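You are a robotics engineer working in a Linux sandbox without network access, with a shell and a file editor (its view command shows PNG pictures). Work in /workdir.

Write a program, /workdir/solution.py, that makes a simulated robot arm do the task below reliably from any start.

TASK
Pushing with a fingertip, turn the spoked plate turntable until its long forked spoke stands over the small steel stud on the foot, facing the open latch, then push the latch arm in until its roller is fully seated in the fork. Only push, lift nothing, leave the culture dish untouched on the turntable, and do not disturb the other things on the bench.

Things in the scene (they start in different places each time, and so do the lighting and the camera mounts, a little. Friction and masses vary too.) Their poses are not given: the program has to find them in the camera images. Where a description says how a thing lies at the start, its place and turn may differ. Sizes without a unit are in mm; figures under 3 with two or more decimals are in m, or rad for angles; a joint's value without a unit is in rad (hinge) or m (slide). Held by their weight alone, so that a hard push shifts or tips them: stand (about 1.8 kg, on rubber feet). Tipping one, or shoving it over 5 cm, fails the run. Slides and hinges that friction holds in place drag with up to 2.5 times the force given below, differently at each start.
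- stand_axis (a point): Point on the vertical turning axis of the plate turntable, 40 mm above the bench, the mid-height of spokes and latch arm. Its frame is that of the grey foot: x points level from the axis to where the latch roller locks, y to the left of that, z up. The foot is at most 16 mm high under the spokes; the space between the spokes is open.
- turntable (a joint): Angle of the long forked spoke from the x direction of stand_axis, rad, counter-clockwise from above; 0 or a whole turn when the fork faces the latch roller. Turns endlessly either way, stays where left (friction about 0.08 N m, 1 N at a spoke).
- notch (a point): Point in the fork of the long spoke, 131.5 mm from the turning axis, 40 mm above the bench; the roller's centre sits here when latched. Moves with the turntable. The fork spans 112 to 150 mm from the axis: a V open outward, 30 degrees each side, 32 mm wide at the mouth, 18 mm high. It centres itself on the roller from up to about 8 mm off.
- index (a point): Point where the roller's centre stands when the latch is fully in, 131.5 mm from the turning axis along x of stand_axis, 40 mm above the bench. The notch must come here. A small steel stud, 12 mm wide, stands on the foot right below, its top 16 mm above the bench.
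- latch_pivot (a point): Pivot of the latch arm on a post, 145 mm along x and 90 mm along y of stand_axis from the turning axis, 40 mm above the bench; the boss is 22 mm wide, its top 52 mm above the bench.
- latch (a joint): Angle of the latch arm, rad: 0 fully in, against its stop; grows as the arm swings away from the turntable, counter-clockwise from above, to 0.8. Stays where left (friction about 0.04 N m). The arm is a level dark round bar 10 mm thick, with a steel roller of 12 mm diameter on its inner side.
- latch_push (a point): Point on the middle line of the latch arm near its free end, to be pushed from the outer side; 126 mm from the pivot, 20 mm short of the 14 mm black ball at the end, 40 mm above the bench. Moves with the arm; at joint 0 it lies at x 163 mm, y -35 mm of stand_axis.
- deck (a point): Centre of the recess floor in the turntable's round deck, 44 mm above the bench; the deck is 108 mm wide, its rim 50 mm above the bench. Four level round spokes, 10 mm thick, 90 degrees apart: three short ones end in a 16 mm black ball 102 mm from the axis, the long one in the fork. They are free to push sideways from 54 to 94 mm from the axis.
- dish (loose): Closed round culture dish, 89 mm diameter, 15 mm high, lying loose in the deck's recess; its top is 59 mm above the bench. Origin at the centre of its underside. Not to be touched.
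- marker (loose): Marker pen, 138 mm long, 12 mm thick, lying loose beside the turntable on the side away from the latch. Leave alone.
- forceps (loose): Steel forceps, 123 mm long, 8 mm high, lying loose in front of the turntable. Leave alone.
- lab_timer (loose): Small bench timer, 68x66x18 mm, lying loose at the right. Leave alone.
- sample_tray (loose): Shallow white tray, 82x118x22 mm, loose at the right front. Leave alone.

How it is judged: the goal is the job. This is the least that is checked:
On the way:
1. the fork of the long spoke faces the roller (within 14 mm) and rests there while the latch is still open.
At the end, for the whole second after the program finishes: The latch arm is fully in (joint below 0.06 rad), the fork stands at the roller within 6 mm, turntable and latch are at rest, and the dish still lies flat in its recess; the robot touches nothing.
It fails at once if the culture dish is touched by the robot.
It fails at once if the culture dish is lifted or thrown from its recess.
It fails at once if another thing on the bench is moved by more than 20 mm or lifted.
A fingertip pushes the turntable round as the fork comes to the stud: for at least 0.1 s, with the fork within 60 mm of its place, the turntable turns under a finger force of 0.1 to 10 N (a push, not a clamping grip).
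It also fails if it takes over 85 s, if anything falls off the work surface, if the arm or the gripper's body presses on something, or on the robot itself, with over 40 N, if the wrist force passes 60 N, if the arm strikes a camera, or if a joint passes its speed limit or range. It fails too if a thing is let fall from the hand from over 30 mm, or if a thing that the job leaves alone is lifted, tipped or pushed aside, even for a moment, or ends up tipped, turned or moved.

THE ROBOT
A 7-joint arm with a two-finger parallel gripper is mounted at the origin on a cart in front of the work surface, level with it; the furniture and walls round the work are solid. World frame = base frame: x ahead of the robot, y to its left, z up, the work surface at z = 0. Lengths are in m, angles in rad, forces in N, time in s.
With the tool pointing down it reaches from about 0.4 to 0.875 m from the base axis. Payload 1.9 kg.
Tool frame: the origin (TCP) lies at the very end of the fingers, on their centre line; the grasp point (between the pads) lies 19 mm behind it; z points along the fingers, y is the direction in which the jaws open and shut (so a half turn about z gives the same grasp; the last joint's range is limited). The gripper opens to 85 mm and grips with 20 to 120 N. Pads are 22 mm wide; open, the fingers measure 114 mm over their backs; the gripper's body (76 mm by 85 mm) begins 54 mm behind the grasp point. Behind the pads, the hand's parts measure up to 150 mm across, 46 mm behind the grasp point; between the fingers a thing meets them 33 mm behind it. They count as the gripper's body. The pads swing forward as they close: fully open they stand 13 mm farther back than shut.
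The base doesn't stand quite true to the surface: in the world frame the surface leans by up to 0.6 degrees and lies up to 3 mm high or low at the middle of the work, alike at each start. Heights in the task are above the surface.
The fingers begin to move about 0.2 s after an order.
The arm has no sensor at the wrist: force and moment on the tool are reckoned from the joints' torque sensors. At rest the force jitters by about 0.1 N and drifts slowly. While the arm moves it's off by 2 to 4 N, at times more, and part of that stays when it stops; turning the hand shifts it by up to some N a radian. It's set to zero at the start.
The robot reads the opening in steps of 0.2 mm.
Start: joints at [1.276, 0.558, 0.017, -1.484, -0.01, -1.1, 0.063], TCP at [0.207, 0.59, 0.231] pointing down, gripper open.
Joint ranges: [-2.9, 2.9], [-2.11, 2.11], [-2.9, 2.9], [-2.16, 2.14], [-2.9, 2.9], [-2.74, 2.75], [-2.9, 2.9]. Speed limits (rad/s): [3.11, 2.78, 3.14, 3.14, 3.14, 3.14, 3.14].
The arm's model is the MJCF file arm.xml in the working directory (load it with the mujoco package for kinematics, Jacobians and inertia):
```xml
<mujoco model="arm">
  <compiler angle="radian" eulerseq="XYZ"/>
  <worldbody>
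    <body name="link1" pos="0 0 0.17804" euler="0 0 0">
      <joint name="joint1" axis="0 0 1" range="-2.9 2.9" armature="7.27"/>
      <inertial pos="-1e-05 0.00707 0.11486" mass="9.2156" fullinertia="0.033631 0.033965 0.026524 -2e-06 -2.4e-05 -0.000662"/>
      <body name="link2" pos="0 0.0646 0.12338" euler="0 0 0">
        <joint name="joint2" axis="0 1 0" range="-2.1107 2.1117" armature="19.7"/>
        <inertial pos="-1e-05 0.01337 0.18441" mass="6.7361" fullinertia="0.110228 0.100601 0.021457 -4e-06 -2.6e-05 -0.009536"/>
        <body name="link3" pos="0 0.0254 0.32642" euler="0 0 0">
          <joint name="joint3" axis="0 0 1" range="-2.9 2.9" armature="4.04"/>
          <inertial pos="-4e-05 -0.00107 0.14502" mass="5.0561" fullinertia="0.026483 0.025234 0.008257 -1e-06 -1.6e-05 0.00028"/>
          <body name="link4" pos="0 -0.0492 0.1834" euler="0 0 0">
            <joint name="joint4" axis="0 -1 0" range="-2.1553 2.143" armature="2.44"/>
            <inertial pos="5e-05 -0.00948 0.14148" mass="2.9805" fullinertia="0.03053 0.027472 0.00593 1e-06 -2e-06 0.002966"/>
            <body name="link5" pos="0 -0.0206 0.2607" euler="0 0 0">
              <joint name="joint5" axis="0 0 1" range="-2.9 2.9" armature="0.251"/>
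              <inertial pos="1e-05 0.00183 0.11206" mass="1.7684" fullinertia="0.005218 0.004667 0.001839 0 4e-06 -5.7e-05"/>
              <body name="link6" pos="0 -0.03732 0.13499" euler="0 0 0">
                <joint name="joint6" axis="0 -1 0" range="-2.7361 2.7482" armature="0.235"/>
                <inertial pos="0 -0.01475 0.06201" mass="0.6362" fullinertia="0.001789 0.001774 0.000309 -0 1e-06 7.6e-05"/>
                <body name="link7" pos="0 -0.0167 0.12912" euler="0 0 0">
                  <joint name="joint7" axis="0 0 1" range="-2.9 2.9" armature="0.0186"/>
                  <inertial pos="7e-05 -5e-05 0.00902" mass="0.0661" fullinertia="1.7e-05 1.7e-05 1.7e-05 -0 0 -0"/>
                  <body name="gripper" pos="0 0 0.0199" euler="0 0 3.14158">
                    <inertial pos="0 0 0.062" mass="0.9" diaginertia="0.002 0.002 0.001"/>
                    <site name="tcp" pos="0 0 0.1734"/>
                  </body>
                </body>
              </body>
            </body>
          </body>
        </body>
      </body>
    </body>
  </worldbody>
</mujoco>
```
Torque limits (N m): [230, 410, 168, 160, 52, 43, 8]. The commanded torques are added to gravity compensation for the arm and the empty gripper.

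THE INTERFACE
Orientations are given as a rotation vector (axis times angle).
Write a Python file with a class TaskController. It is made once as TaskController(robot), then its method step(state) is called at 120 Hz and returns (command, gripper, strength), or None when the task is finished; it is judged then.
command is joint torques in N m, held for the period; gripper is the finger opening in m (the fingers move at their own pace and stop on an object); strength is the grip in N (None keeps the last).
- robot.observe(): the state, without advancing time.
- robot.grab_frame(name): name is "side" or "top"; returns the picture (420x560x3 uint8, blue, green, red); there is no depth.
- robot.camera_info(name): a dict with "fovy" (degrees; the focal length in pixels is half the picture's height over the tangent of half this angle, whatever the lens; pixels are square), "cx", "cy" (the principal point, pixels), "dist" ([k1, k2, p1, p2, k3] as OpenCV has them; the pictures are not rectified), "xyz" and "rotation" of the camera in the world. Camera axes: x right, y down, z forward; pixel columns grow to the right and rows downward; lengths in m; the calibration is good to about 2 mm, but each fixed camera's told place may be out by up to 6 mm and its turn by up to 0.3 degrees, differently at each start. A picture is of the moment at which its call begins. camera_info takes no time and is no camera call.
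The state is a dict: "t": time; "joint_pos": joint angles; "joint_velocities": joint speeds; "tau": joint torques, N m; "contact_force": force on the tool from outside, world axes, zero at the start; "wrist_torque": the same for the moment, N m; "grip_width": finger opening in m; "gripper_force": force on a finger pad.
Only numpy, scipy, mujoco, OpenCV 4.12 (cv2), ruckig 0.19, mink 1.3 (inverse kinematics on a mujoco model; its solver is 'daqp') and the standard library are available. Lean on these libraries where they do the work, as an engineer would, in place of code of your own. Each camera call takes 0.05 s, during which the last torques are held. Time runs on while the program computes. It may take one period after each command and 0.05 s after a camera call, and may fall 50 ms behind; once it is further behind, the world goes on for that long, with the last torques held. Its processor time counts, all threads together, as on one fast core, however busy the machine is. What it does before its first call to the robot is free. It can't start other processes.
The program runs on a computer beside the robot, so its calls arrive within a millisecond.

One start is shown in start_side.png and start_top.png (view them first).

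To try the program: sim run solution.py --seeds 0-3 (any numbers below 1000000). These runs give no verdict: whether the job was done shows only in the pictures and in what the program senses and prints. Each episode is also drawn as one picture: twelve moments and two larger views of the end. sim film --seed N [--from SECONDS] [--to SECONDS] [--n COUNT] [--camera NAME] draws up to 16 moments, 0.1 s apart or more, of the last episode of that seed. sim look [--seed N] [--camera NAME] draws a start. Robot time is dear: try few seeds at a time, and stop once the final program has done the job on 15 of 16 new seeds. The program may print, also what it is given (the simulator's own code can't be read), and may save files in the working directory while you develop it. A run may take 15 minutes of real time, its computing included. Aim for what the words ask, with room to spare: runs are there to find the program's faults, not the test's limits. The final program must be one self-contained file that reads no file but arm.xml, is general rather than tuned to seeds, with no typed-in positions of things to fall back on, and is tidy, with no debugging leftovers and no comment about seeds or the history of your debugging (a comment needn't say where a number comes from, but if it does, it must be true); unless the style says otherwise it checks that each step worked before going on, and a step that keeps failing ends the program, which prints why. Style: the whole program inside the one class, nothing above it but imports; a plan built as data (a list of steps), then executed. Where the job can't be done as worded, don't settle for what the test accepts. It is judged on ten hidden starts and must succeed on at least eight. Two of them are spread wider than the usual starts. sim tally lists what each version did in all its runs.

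View /workdir/start_side.png

View /workdir/start_top.png

```bash
cd /workdir; ls -la; sim --help; cat arm.xml | head -5; nproc; python -V
```

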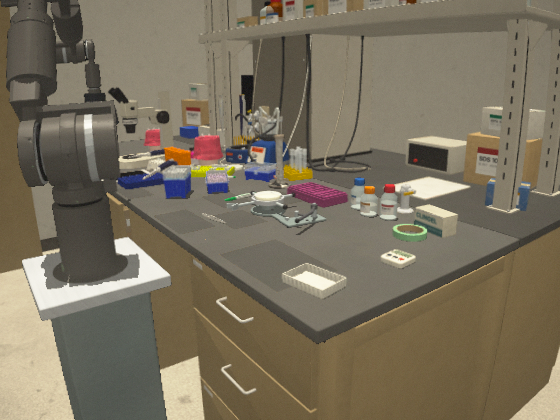

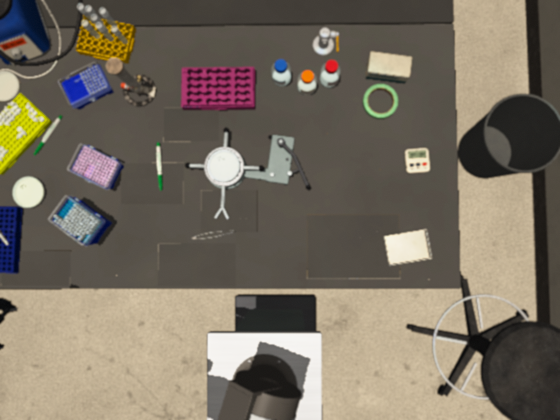

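```text
total 660
drwxr-xr-x  3 agent agent   4096 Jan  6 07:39 .
drwxr-xr-x 23 root  root    4096 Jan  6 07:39 ..
-rw-r--r--  1 agent agent   2421 Jan  1  1970 arm.xml
drwxr-xr-x  2 agent agent   4096 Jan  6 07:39 pics
-rw-r--r--  1 agent agent 370817 Jan  1  1970 start_side.png
-rw-r--r--  1 agent agent 286432 Jan  1  1970 start_top.png
usage: sim [-h] {run,look,film,tally} ...

positional arguments:
  {run,look,film,tally}

options:
  -h, --help            show this help message and exit
<mujoco model="arm">
  <compiler angle="radian" eulerseq="XYZ"/>
  <worldbody>
    <body name="link1" pos="0 0 0.17804" euler="0 0 0">
      <joint name="joint1" axis="0 0 1" range="-2.9 2.9" armature="7.27"/>
4
Python 3.13.15
```

```bash
cd /workdir; for c in run look film tally; do sim $c --help; done; ls pics; python -c "
import cv2
a=cv2.imread('start_top.png');cv2.imwrite('/tmp/t.png',cv2.resize(a[100:260,150:340],None,fx=6,fy=6,interpolation=cv2.INTER_CUBIC))
a=cv2.imread('start_side.png');cv2.imwrite('/tmp/s.png',cv2.resize(a[160:260,200:360],None,fx=7,fy=7,interpolation=cv2.INTER_CUBIC))"
```

View /tmp/t.png

View /tmp/s.png

```text
usage: sim run [-h] [--seeds SEEDS] [--film] program

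positional arguments:
  program

options:
  -h, --help     show this help message and exit
  --seeds SEEDS
  --film
usage: sim look [-h] [--seed SEED] [--camera CAMERA]

options:
  -h, --help       show this help message and exit
  --seed SEED
  --camera CAMERA
usage: sim film [-h] [--seed SEED] [--from START] [--to STOP] [--n N]
                [--camera CAMERA]

options:
  -h, --help       show this help message and exit
  --seed SEED
  --from START
  --to STOP
  --n N
  --camera CAMERA
usage: sim tally [-h] [program]

positional arguments:
  program

options:
  -h, --help  show this help message and exit
```

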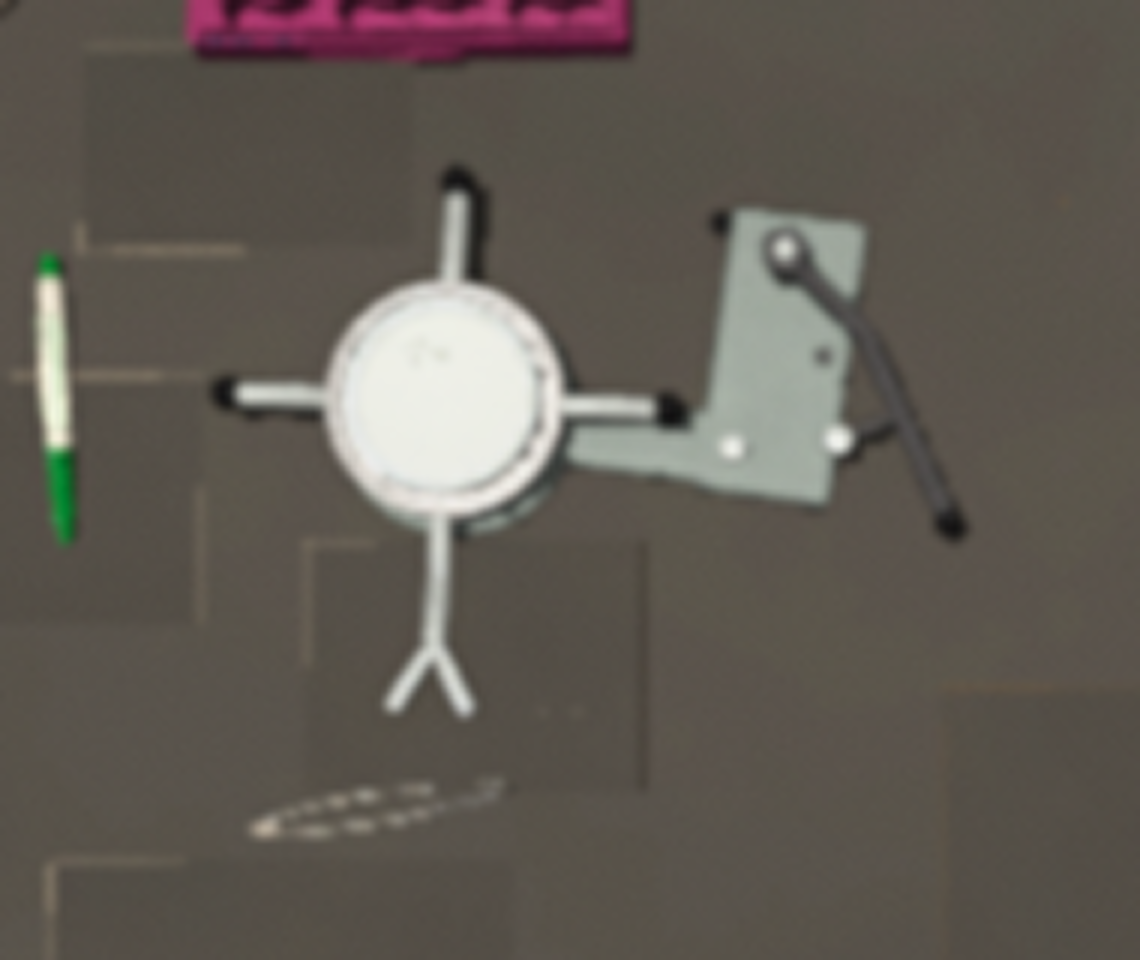

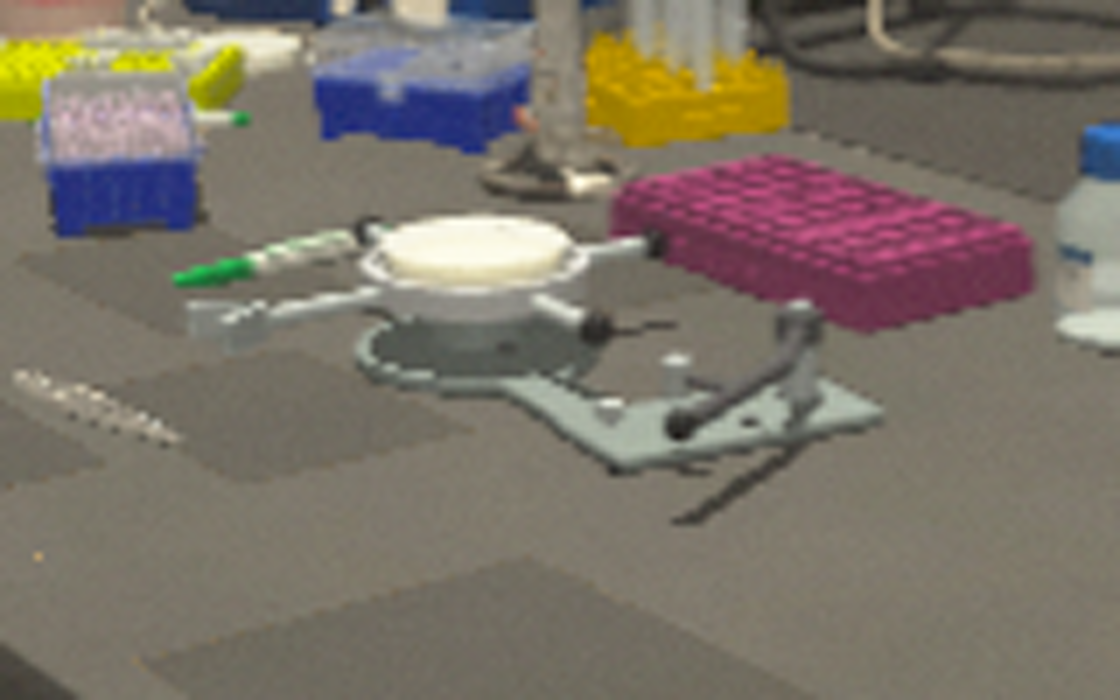

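```bash
cd /workdir; for s in 0 1 2 3 4 5; do sim look --seed $s --camera top; done; ls pics
```

```text
picture: /workdir/pics/look_1.png
picture: /workdir/pics/look_2.png
picture: /workdir/pics/look_3.png
picture: /workdir/pics/look_4.png
picture: /workdir/pics/look_5.png
picture: /workdir/pics/look_6.png
look_1.png
look_2.png
look_3.png
look_4.png
look_5.png
look_6.png
```

```bash
cd /workdir; python -c "
import cv2,numpy as np
I=[cv2.imread(f'pics/look_{i}.png') for i in range(1,7)];print(I[0].shape)
cv2.imwrite('/tmp/m.png',np.vstack([np.hstack(I[:3]),np.hstack(I[3:])]))"
```

View /tmp/m.png

```text
(420, 560, 3)
```

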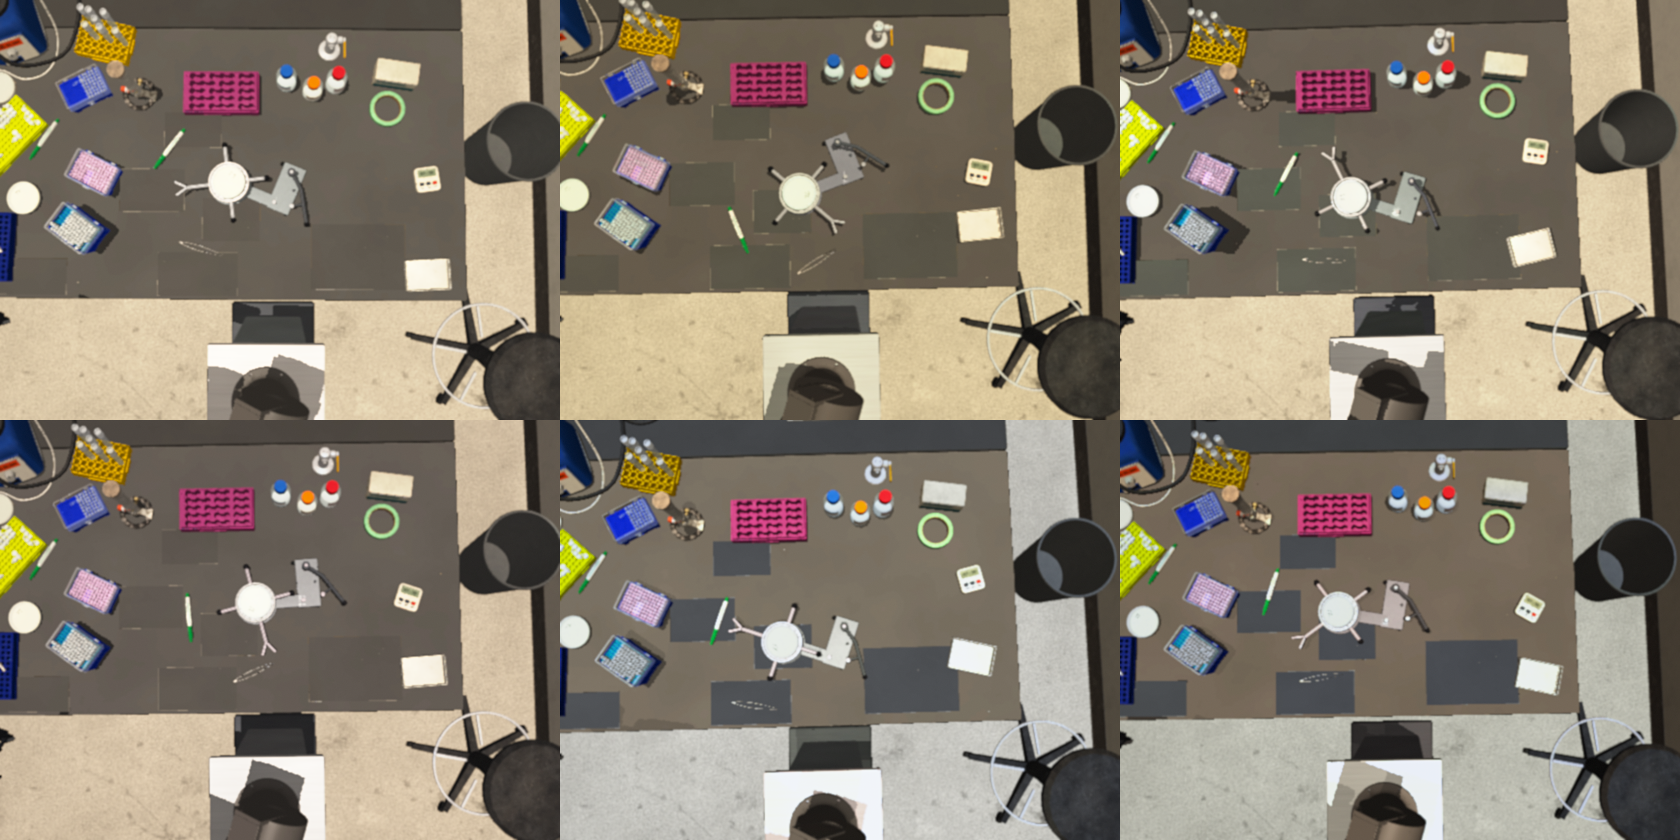

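```bash
cd /workdir; mkdir -p data; cat > probe.py <<'E'
import numpy as np, pickle, glob
class TaskController:
    def __init__(s, robot): s.r=robot
    def step(s, st):
        d={n:(s.r.camera_info(n),[s.r.grab_frame(n) for _ in range(2)]) for n in ('top','side')}
        k=len(glob.glob('/workdir/data/p*.pkl'))
        import time
        pickle.dump(d,open(f'/workdir/data/p{time.time_ns()}.pkl','wb'))
        print({n:d[n][0] for n in d}); print(st)
        return None
E
sim run probe.py --seeds 0-7; ls data
```

```text
seed 0: ran (1.5 s)
  peaks (forces smoothed over 0.04 s; joint_speed as a share of its limit): {'wrist_N': 0.04, 'joint_speed': 0.0}
  printed:
    {'top': {'fovy': 45.81602133768196, 'cx': 285.19625889573706, 'cy': 210.63694250870373, 'dist': array([-0.01919485,  0.        ,  0.        ,  0.        ,  0.        ]), 'xyz': array([ 0.43235925, -0.0397093 ,  1.36863897]), 'rotation': array([-2.19635849,  2.18995869, -0.07656887])}, 'side': {'fovy': 49.196051377081716, 'cx': 274.1666763253955, 'cy': 206.61302879427376, 'dist': array([-0.14242226,  0.        ,  0.        ,  0.        ,  0.        ]), 'xyz': array([-0.23776521, -1.09748369,  0.43674082]), 'rotation': array([-1.78755197,  0.59756659, -0.41722335])}}
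    {'t': 0.0, 'joint_pos': array([ 1.27619276,  0.55886352,  0.01739438, -1.48482729, -0.01020914,
           -1.09960909,  0.06260594]), 'joint_velocities': array([-2.81620396e-03, -1.16748225e-03, -2.32096284e-03, -9.13017917e-05,
            1.32261961e-03,  4.31000504e-03,  4.28302158e-04]), 'tau': array([-5.66284370e-02, -5.02903156e+01, -2.35806681e+00,  1.50315124e+01,
           -7.23102835e-01,  1.36305547e-02,  6.65178706e-02]), 'contact_force': array([0., 0., 0.]), 'wrist_torque': array([-0.00258834, -0.00167424, -0.00389328]), 'gripper_force': 0.0, 'grip_width': 0.08547}
seed 1: ran (1.5 s)
  peaks (forces smoothed over 0.04 s; joint_speed as a share of its limit): {'wrist_N': 0.04, 'joint_speed': 0.0}
  printed:
    {'top': {'fovy': 45.81602133768196, 'cx': 285.19625889573706, 'cy': 210.63694250870373, 'dist': array([-0.01919485,  0.        ,  0.        ,  0.        ,  0.        ]), 'xyz': array([ 0.43213456, -0.05042596,  1.36421792]), 'rotation': array([-2.18691393,  2.22905738, -0.05527398])}, 'side': {'fovy': 49.196051377081716, 'cx': 274.1666763253955, 'cy': 206.61302879427376, 'dist': array([-0.14242226,  0.        ,  0.        ,  0.        ,  0.        ]), 'xyz': array([-0.22017808, -1.09235637,  0.45991012]), 'rotation': array([-1.82547104,  0.5920865 , -0.41550752])}}
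    {'t': 0.0, 'joint_pos': array([ 1.27619648,  0.55886692,  0.0173892 , -1.48483099, -0.01020809,
           -1.09959927,  0.0625986 ]), 'joint_velocities': array([-0.0024071 , -0.0001285 ,  0.0030166 ,  0.00232894,  0.0016738 ,
            0.00218643,  0.00122981]), 'tau': array([-4.69238727e-02, -5.02181044e+01, -2.32335227e+00,  1.51174718e+01,
           -6.58778038e-01,  4.13647048e-02,  6.53872378e-02]), 'contact_force': array([0., 0., 0.]), 'wrist_torque': array([ 0.00384192, -0.00879015,  0.00260065]), 'gripper_force': 0.0, 'grip_width': 0.08547}
seed 2: ran (1.5 s)
  peaks (forces smoothed over 0.04 s; joint_speed as a share of its limit): {'wrist_N': 0.04, 'joint_speed': 0.0}
  printed:
    {'top': {'fovy': 45.81602133768196, 'cx': 285.19625889573706, 'cy': 210.63694250870373, 'dist': array([-0.01919485,  0.        ,  0.        ,  0.        ,  0.        ]), 'xyz': array([ 0.41841249, -0.0577814 ,  1.3931333 ]), 'rotation': array([-2.15945548,  2.2238666 , -0.06815911])}, 'side': {'fovy': 49.196051377081716, 'cx': 274.1666763253955, 'cy': 206.61302879427376, 'dist': array([-0.14242226,  0.        ,  0.        ,  0.        ,  0.        ]), 'xyz': array([-0.21510003, -1.09743769,  0.45502579]), 'rotation': array([-1.79024952,  0.57823868, -0.4088346 ])}}
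    {'t': 0.0, 'joint_pos': array([ 1.27620148,  0.55886705,  0.01739159, -1.48482764, -0.01021213,
           -1.09959629,  0.06260107]), 'joint_velocities': array([ 0.00172542,  0.00098772,  0.00167258, -0.00213087,  0.00132844,
            0.00075894,  0.00036502]), 'tau': array([-5.79311542e-02, -5.02843860e+01, -2.43127758e+00,  1.50307248e+01,
           -7.03319814e-01,  1.85314243e-02, -1.15899315e-02]), 'contact_force': array([0., 0., 0.]), 'wrist_torque': array([ 0.00096758,  0.0050479 , -0.00274928]), 'gripper_force': 0.0, 'grip_width': 0.08547}
seed 3: ran (1.5 s)
  peaks (forces smoothed over 0.04 s; joint_speed as a share of its limit): {'wrist_N': 0.04, 'joint_speed': 0.0}
  printed:
    {'top': {'fovy': 45.81602133768196, 'cx': 285.19625889573706, 'cy': 210.63694250870373, 'dist': array([-0.01919485,  0.        ,  0.        ,  0.        ,  0.        ]), 'xyz': array([ 0.43366174, -0.05823727,  1.38804961]), 'rotation': array([-2.18599815,  2.21339324, -0.05373161])}, 'side': {'fovy': 49.196051377081716, 'cx': 274.1666763253955, 'cy': 206.61302879427376, 'dist': array([-0.14242226,  0.        ,  0.        ,  0.        ,  0.        ]), 'xyz': array([-0.2381481 , -1.0999137 ,  0.45174153]), 'rotation': array([-1.82323294,  0.55124707, -0.44876365])}}
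    {'t': 0.0, 'joint_pos': array([ 1.27619788,  0.55886638,  0.01738788, -1.48482806, -0.01020309,
           -1.09960122,  0.06260225]), 'joint_velocities': array([ 2.65084363e-04,  1.53987393e-03, -5.56097478e-04, -1.47949447e-03,
           -2.69678241e-05, -1.63938058e-03,  1.80957612e-07]), 'tau': array([ 1.53820102e-02, -5.02535494e+01, -2.39357692e+00,  1.49647777e+01,
           -7.05197173e-01,  6.04446021e-02,  8.04580187e-02]), 'contact_force': array([0., 0., 0.]), 'wrist_torque': array([-0.00255697, -0.00355465, -0.00543567]), 'gripper_force': 0.0, 'grip_width': 0.08547}
seed 4: ran (1.5 s)
  peaks (forces smoothed over 0.04 s; joint_speed as a share of its limit): {'wrist_N': 0.04, 'joint_speed': 0.0}
  printed:
    {'top': {'fovy': 45.81602133768196, 'cx': 285.19625889573706, 'cy': 210.63694250870373, 'dist': array([-0.01919485,  0.        ,  0.        ,  0.        ,  0.        ]), 'xyz': array([ 0.43432393, -0.05223912,  1.36082576]), 'rotation': array([-2.15884038,  2.23024876, -0.08583509])}, 'side': {'fovy': 49.196051377081716, 'cx': 274.1666763253955, 'cy': 206.61302879427376, 'dist': array([-0.14242226,  0.        ,  0.        ,  0.        ,  0.        ]), 'xyz': array([-0.23116084, -1.09108269,  0.46046704]), 'rotation': array([-1.81092186,  0.57015311, -0.45238722])}}
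    {'t': 0.0, 'joint_pos': array([ 1.27619735,  0.55886708,  0.01739054, -1.48482508, -0.01020732,
           -1.09960148,  0.06259418]), 'joint_velocities': array([-8.27433986e-04, -1.25118715e-03, -1.28837284e-03,  5.68503862e-04,
            1.04601537e-03, -4.97556246e-04, -7.07274286e-06]), 'tau': array([-3.20169203e-02, -5.03428269e+01, -2.41996523e+00,  1.50439675e+01,
           -7.38046932e-01,  1.13595966e-01, -2.90830794e-02]), 'contact_force': array([0., 0., 0.]), 'wrist_torque': array([ 0.01009631, -0.00725159,  0.01084229]), 'gripper_force': 0.0, 'grip_width': 0.08547}
seed 5: ran (1.5 s)
  peaks (forces smoothed over 0.04 s; joint_speed as a share of its limit): {'wrist_N': 0.04, 'joint_speed': 0.0}
  printed:
    {'top': {'fovy': 45.81602133768196, 'cx': 285.19625889573706, 'cy': 210.63694250870373, 'dist': array([-0.01919485,  0.        ,  0.        ,  0.        ,  0.        ]), 'xyz': array([ 0.40874929, -0.05187892,  1.39083768]), 'rotation': array([-2.16812261,  2.21098893, -0.08745325])}, 'side': {'fovy': 49.196051377081716, 'cx': 274.1666763253955, 'cy': 206.61302879427376, 'dist': array([-0.14242226,  0.        ,  0.        ,  0.        ,  0.        ]), 'xyz': array([-0.20922518, -1.10263285,  0.44584798]), 'rotation': array([-1.80149356,  0.56419292, -0.39241958])}}
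    {'t': 0.0, 'joint_pos': array([ 1.27619816,  0.55886314,  0.01738957, -1.48483373, -0.01020661,
           -1.09960614,  0.06259306]), 'joint_velocities': array([-0.00139076, -0.00248875,  0.00084674, -0.00013491,  0.0012062 ,
           -0.00346562, -0.00162911]), 'tau': array([-1.89782033e-03, -5.03603658e+01, -2.35378254e+00,  1.49315393e+01,
           -7.51077609e-01,  5.97896298e-04,  9.59861591e-02]), 'contact_force': array([0., 0., 0.]), 'wrist_torque': array([-0.00085325,  0.00228389,  0.0036611 ]), 'gripper_force': 0.0, 'grip_width': 0.08547}
seed 6: ran (1.5 s)
  peaks (forces smoothed over 0.04 s; joint_speed as a share of its limit): {'wrist_N': 0.04, 'joint_speed': 0.0}
  printed:
    {'top': {'fovy': 45.81602133768196, 'cx': 285.19625889573706, 'cy': 210.63694250870373, 'dist': array([-0.01919485,  0.        ,  0.        ,  0.        ,  0.        ]), 'xyz': array([ 0.41652954, -0.070597  ,  1.39184379]), 'rotation': array([-2.21932172,  2.16675938, -0.0652299 ])}, 'side': {'fovy': 49.196051377081716, 'cx': 274.1666763253955, 'cy': 206.61302879427376, 'dist': array([-0.14242226,  0.        ,  0.        ,  0.        ,  0.        ]), 'xyz': array([-0.2349123 , -1.10240235,  0.46098898]), 'rotation': array([-1.81463575,  0.56398438, -0.42505099])}}
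    {'t': 0.0, 'joint_pos': array([ 1.27619243,  0.55886253,  0.01738944, -1.48482966, -0.01021337,
           -1.09959693,  0.06259949]), 'joint_velocities': array([ 0.00016587, -0.0014702 , -0.00089676,  0.00077544,  0.00054244,
           -0.00066848,  0.00025787]), 'tau': array([ 2.92216609e-02, -5.02218463e+01, -2.35498508e+00,  1.50444664e+01,
           -7.82985886e-01,  5.55459100e-02,  1.49708039e-02]), 'contact_force': array([0., 0., 0.]), 'wrist_torque': array([0.00444181, 0.00161642, 0.00206014]), 'gripper_force': 0.0, 'grip_width': 0.08547}
seed 7: ran (1.5 s)
  peaks (forces smoothed over 0.04 s; joint_speed as a share of its limit): {'wrist_N': 0.04, 'joint_speed': 0.0}
  printed:
    {'top': {'fovy': 45.81602133768196, 'cx': 285.19625889573706, 'cy': 210.63694250870373, 'dist': array([-0.01919485,  0.        ,  0.        ,  0.        ,  0.        ]), 'xyz': array([ 0.43345384, -0.04151969,  1.36088663]), 'rotation': array([-2.19806611,  2.23147127, -0.08559911])}, 'side': {'fovy': 49.196051377081716, 'cx': 274.1666763253955, 'cy': 206.61302879427376, 'dist': array([-0.14242226,  0.        ,  0.        ,  0.        ,  0.        ]), 'xyz': array([-0.23596669, -1.11653277,  0.4311092 ]), 'rotation': array([-1.79576604,  0.54067331, -0.44028478])}}
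    {'t': 0.0, 'joint_pos': array([ 1.27619379,  0.55886721,  0.01738864, -1.48483515, -0.01020729,
           -1.09960494,  0.06259929]), 'joint_velocities': array([ 0.00010809,  0.00023674,  0.00229185, -0.00169465,  0.00100397,
            0.00115736, -0.00105473]), 'tau': array([  0.09154173, -50.3344577 ,  -2.47508341,  15.11129027,
            -0.7433563 ,  -0.06400382,   0.07182524]), 'contact_force': array([0., 0., 0.]), 'wrist_torque': array([-0.005422  ,  0.00363103,  0.0098367 ]), 'gripper_force': 0.0, 'grip_width': 0.08547}
8 run
p1799221265502820654.pkl
p1799221265520496026.pkl
p1799221265542570122.pkl
p1799221265552093849.pkl
p1799221270236944000.pkl
p1799221270245991246.pkl
p1799221271398747271.pkl
p1799221272045038433.pkl
```

```bash
cd /workdir; cat > /tmp/rect.py <<'E'
import cv2,numpy as np,pickle,glob
from scipy.spatial.transform import Rotation as R
def proj(c,P):
    f=210/np.tan(np.radians(c['fovy'])/2)
    q=(P-c['xyz'])@R.from_rotvec(c['rotation']).as_matrix()
    x=q[...,:2]/q[...,2:]; r2=(x**2).sum(-1,keepdims=True)
    return x*(1+c['dist'][0]*r2)*f+[c['cx'],c['cy']]
def rect(c,im,z,x0=.85,y0=.33,n=560,res=.001):
    i,j=np.mgrid[:n,:n]
    P=np.stack([x0-i*res,y0-j*res,np.full(i.shape,z)],-1)
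    uv=proj(c,P).astype(np.float32)
    return cv2.remap(im,uv[...,0],uv[...,1],cv2.INTER_CUBIC)
if __name__=='__main__':
    I=[];S=[]
    for f in sorted(glob.glob('data/p*.pkl')):
        d=pickle.load(open(f,'rb'));c,ims=d['top']
        I.append(rect(c,ims[0],.04)); print(np.abs(ims[0].astype(float)-ims[1]).mean())
        S.append(cv2.resize(d['side'][1][0][165:255,200:360],None,fx=3.5,fy=3.5,interpolation=cv2.INTER_CUBIC))
    cv2.imwrite('/tmp/m.png',np.vstack([np.hstack(I[:4]),np.hstack(I[4:])]))
    cv2.imwrite('/tmp/s.png',np.vstack([np.hstack(S[:4]),np.hstack(S[4:])]))
E
python /tmp/rect.py
```

View /tmp/m.png

View /tmp/s.png

```text
0.524937641723356
0.5275085034013606
0.5439654195011338
0.535233843537415
0.5328472222222222
0.5505229591836734
0.5643636621315192
0.5687868480725624
```

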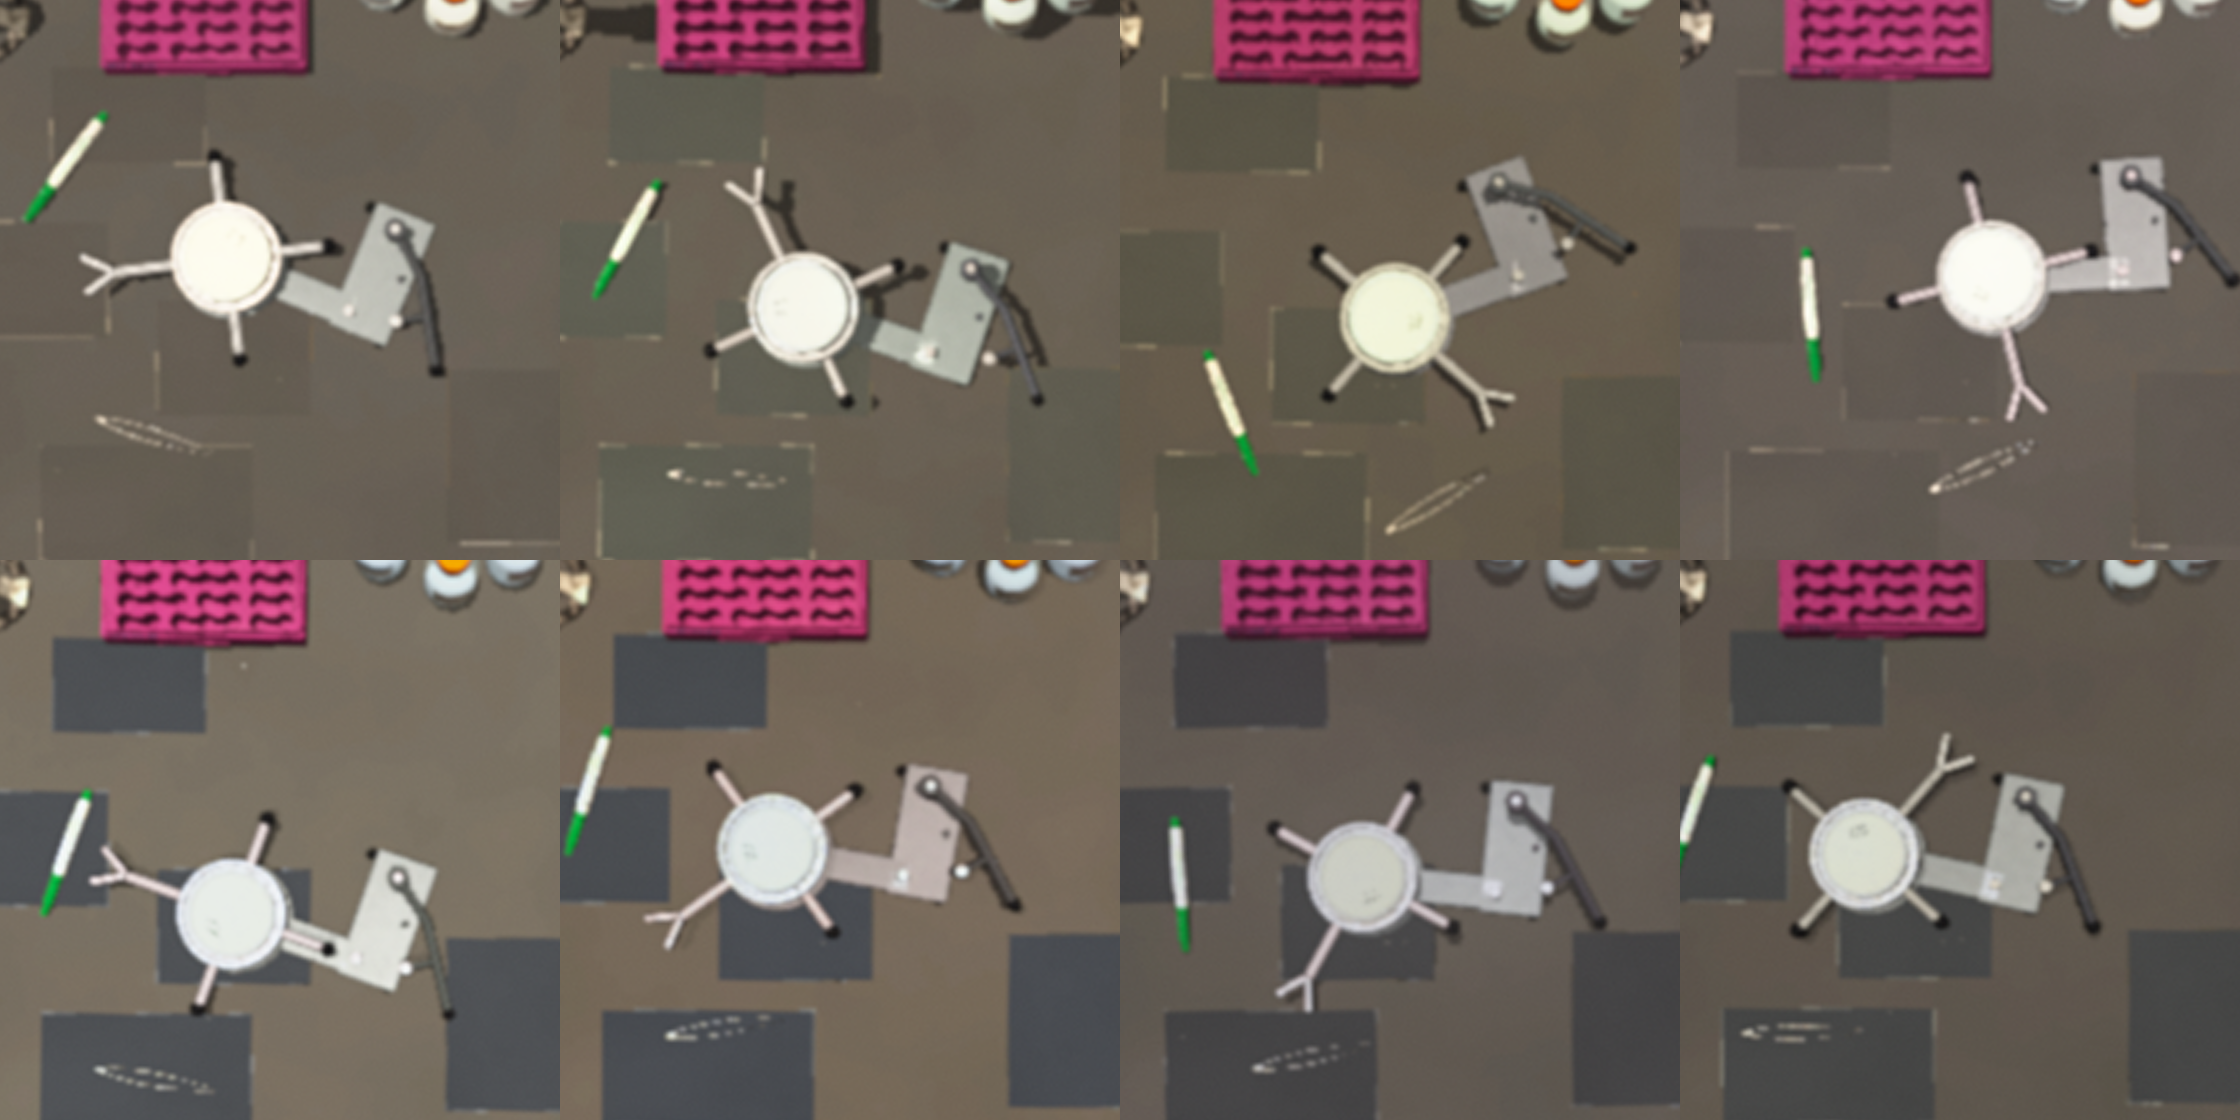

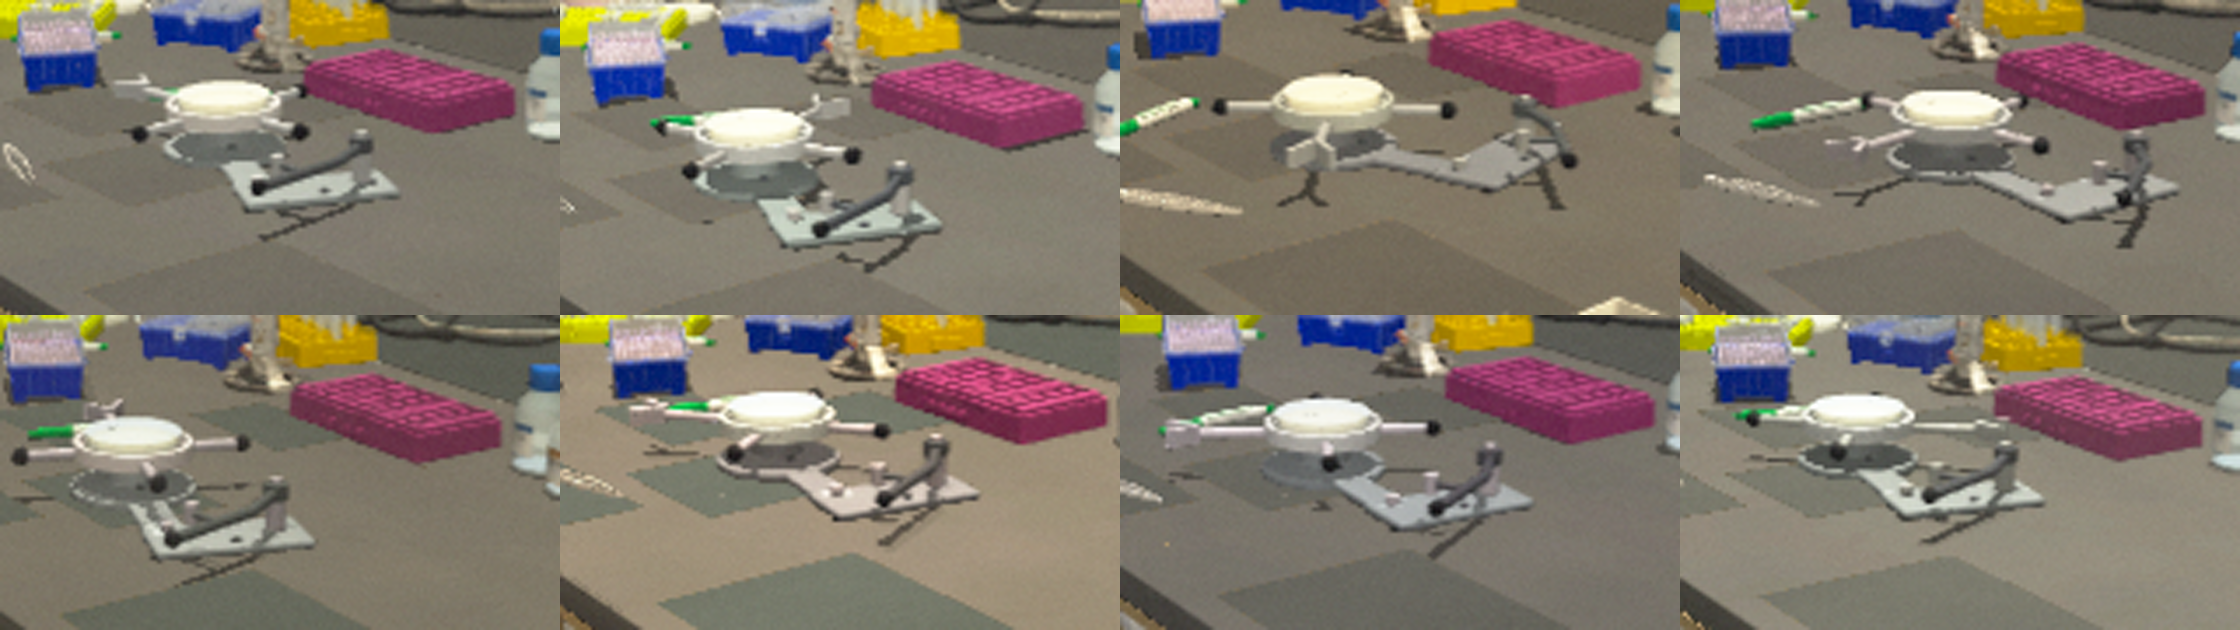

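```bash
cd /workdir; cat > /tmp/meas.py <<'E'
import sys; sys.path.insert(0,'/tmp')
from rect import *
from scipy.ndimage import map_coordinates as mc
from scipy.optimize import minimize
C=[(226,258),(243,308),(275,317),(311,276),(231,353),(212,290),(243,317),(185,294)]
Pv=[(396,229),(410,268),(378,183),(451,177),(398,317),(370,226),(396,241),(345,237)]
a=np.linspace(0,6.283,48,endpoint=False);U=np.c_[np.cos(a),np.sin(a)]
A=[];B=[]
for f,c0,p0 in zip(sorted(glob.glob('data/p*.pkl')),C,Pv):
    c,ims=pickle.load(open(f,'rb'))['top'];g=ims[0].astype(float).mean(2)
    S=lambda xy,z: mc(g,proj(c,np.c_[xy,np.full(len(xy),z)])[:,::-1].T,order=3)
    w=lambda p:np.array([.85-p[1]*.001,.33-p[0]*.001])
    ce=minimize(lambda x:-(S(x/1e3+.052*U,.048)-S(x/1e3+.056*U,.048)).mean(),w(c0)*1e3,method='Powell').x/1e3
    pv=minimize(lambda x:-(S(x/1e3+.002*U,.054)-S(x/1e3+.009*U,.052)).mean(),w(p0)*1e3,method='Nelder-Mead',options=dict(initial_simplex=w(p0)*1e3+np.array([[0,0],[1,0],[0,1]]))).x/1e3
    d=pv-ce;yaw=np.arctan2(d[1],d[0])-np.arctan2(90,145);print(ce,np.linalg.norm(d),np.degrees(yaw))
    Rm=np.array([[np.cos(yaw),-np.sin(yaw)],[np.sin(yaw),np.cos(yaw)]])
    i,j=np.mgrid[:800,:1300];L=np.stack([-.07+j*.00025,.13-i*.00025],-1)
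    for z,o in((.008,A),(.04,B)):
        uv=proj(c,np.dstack([L@Rm.T+ce,np.full(i.shape,z)])).astype(np.float32)
        o.append(cv2.remap(ims[0],uv[...,0],uv[...,1],cv2.INTER_CUBIC))
def grid(m):
    m=m.astype(np.uint8).copy()
    for x in range(-60,250,20): cv2.line(m,((x+70)*4,0),((x+70)*4,800),(0,200,0),1);cv2.putText(m,str(x),((x+70)*4,12),0,.45,(0,255,255))
    for y in range(-60,130,20): cv2.line(m,(0,(130-y)*4),(1300,(130-y)*4),(0,200,0),1);cv2.putText(m,str(y),(0,(130-y)*4),0,.45,(0,255,255))
    return m
cv2.imwrite('/tmp/m.png',np.vstack([grid(np.median(A,0)),grid(B[5])]))
E
python /tmp/meas.py
```

View /tmp/m.png

```text
[0.59237031 0.10350191] 0.17046067852423863 -112.75465749371993
[0.54246889 0.08653896] 0.17100792953018315 -109.1352716731672
[0.53217988 0.05520079] 0.16903646780761464 -69.76476668507884
[0.57436612 0.01881617] 0.17006882954734953 -86.7613685418291
[0.49621167 0.09873918] 0.17006859534438035 -109.85239410914349
[0.56090743 0.11772669] 0.16954436658510919 -100.67838090326224
[0.53290666 0.08743625] 0.17049670405328954 -95.98061579797053
[0.5562541  0.14559134] 0.1704654198127145 -102.9157299172197
```

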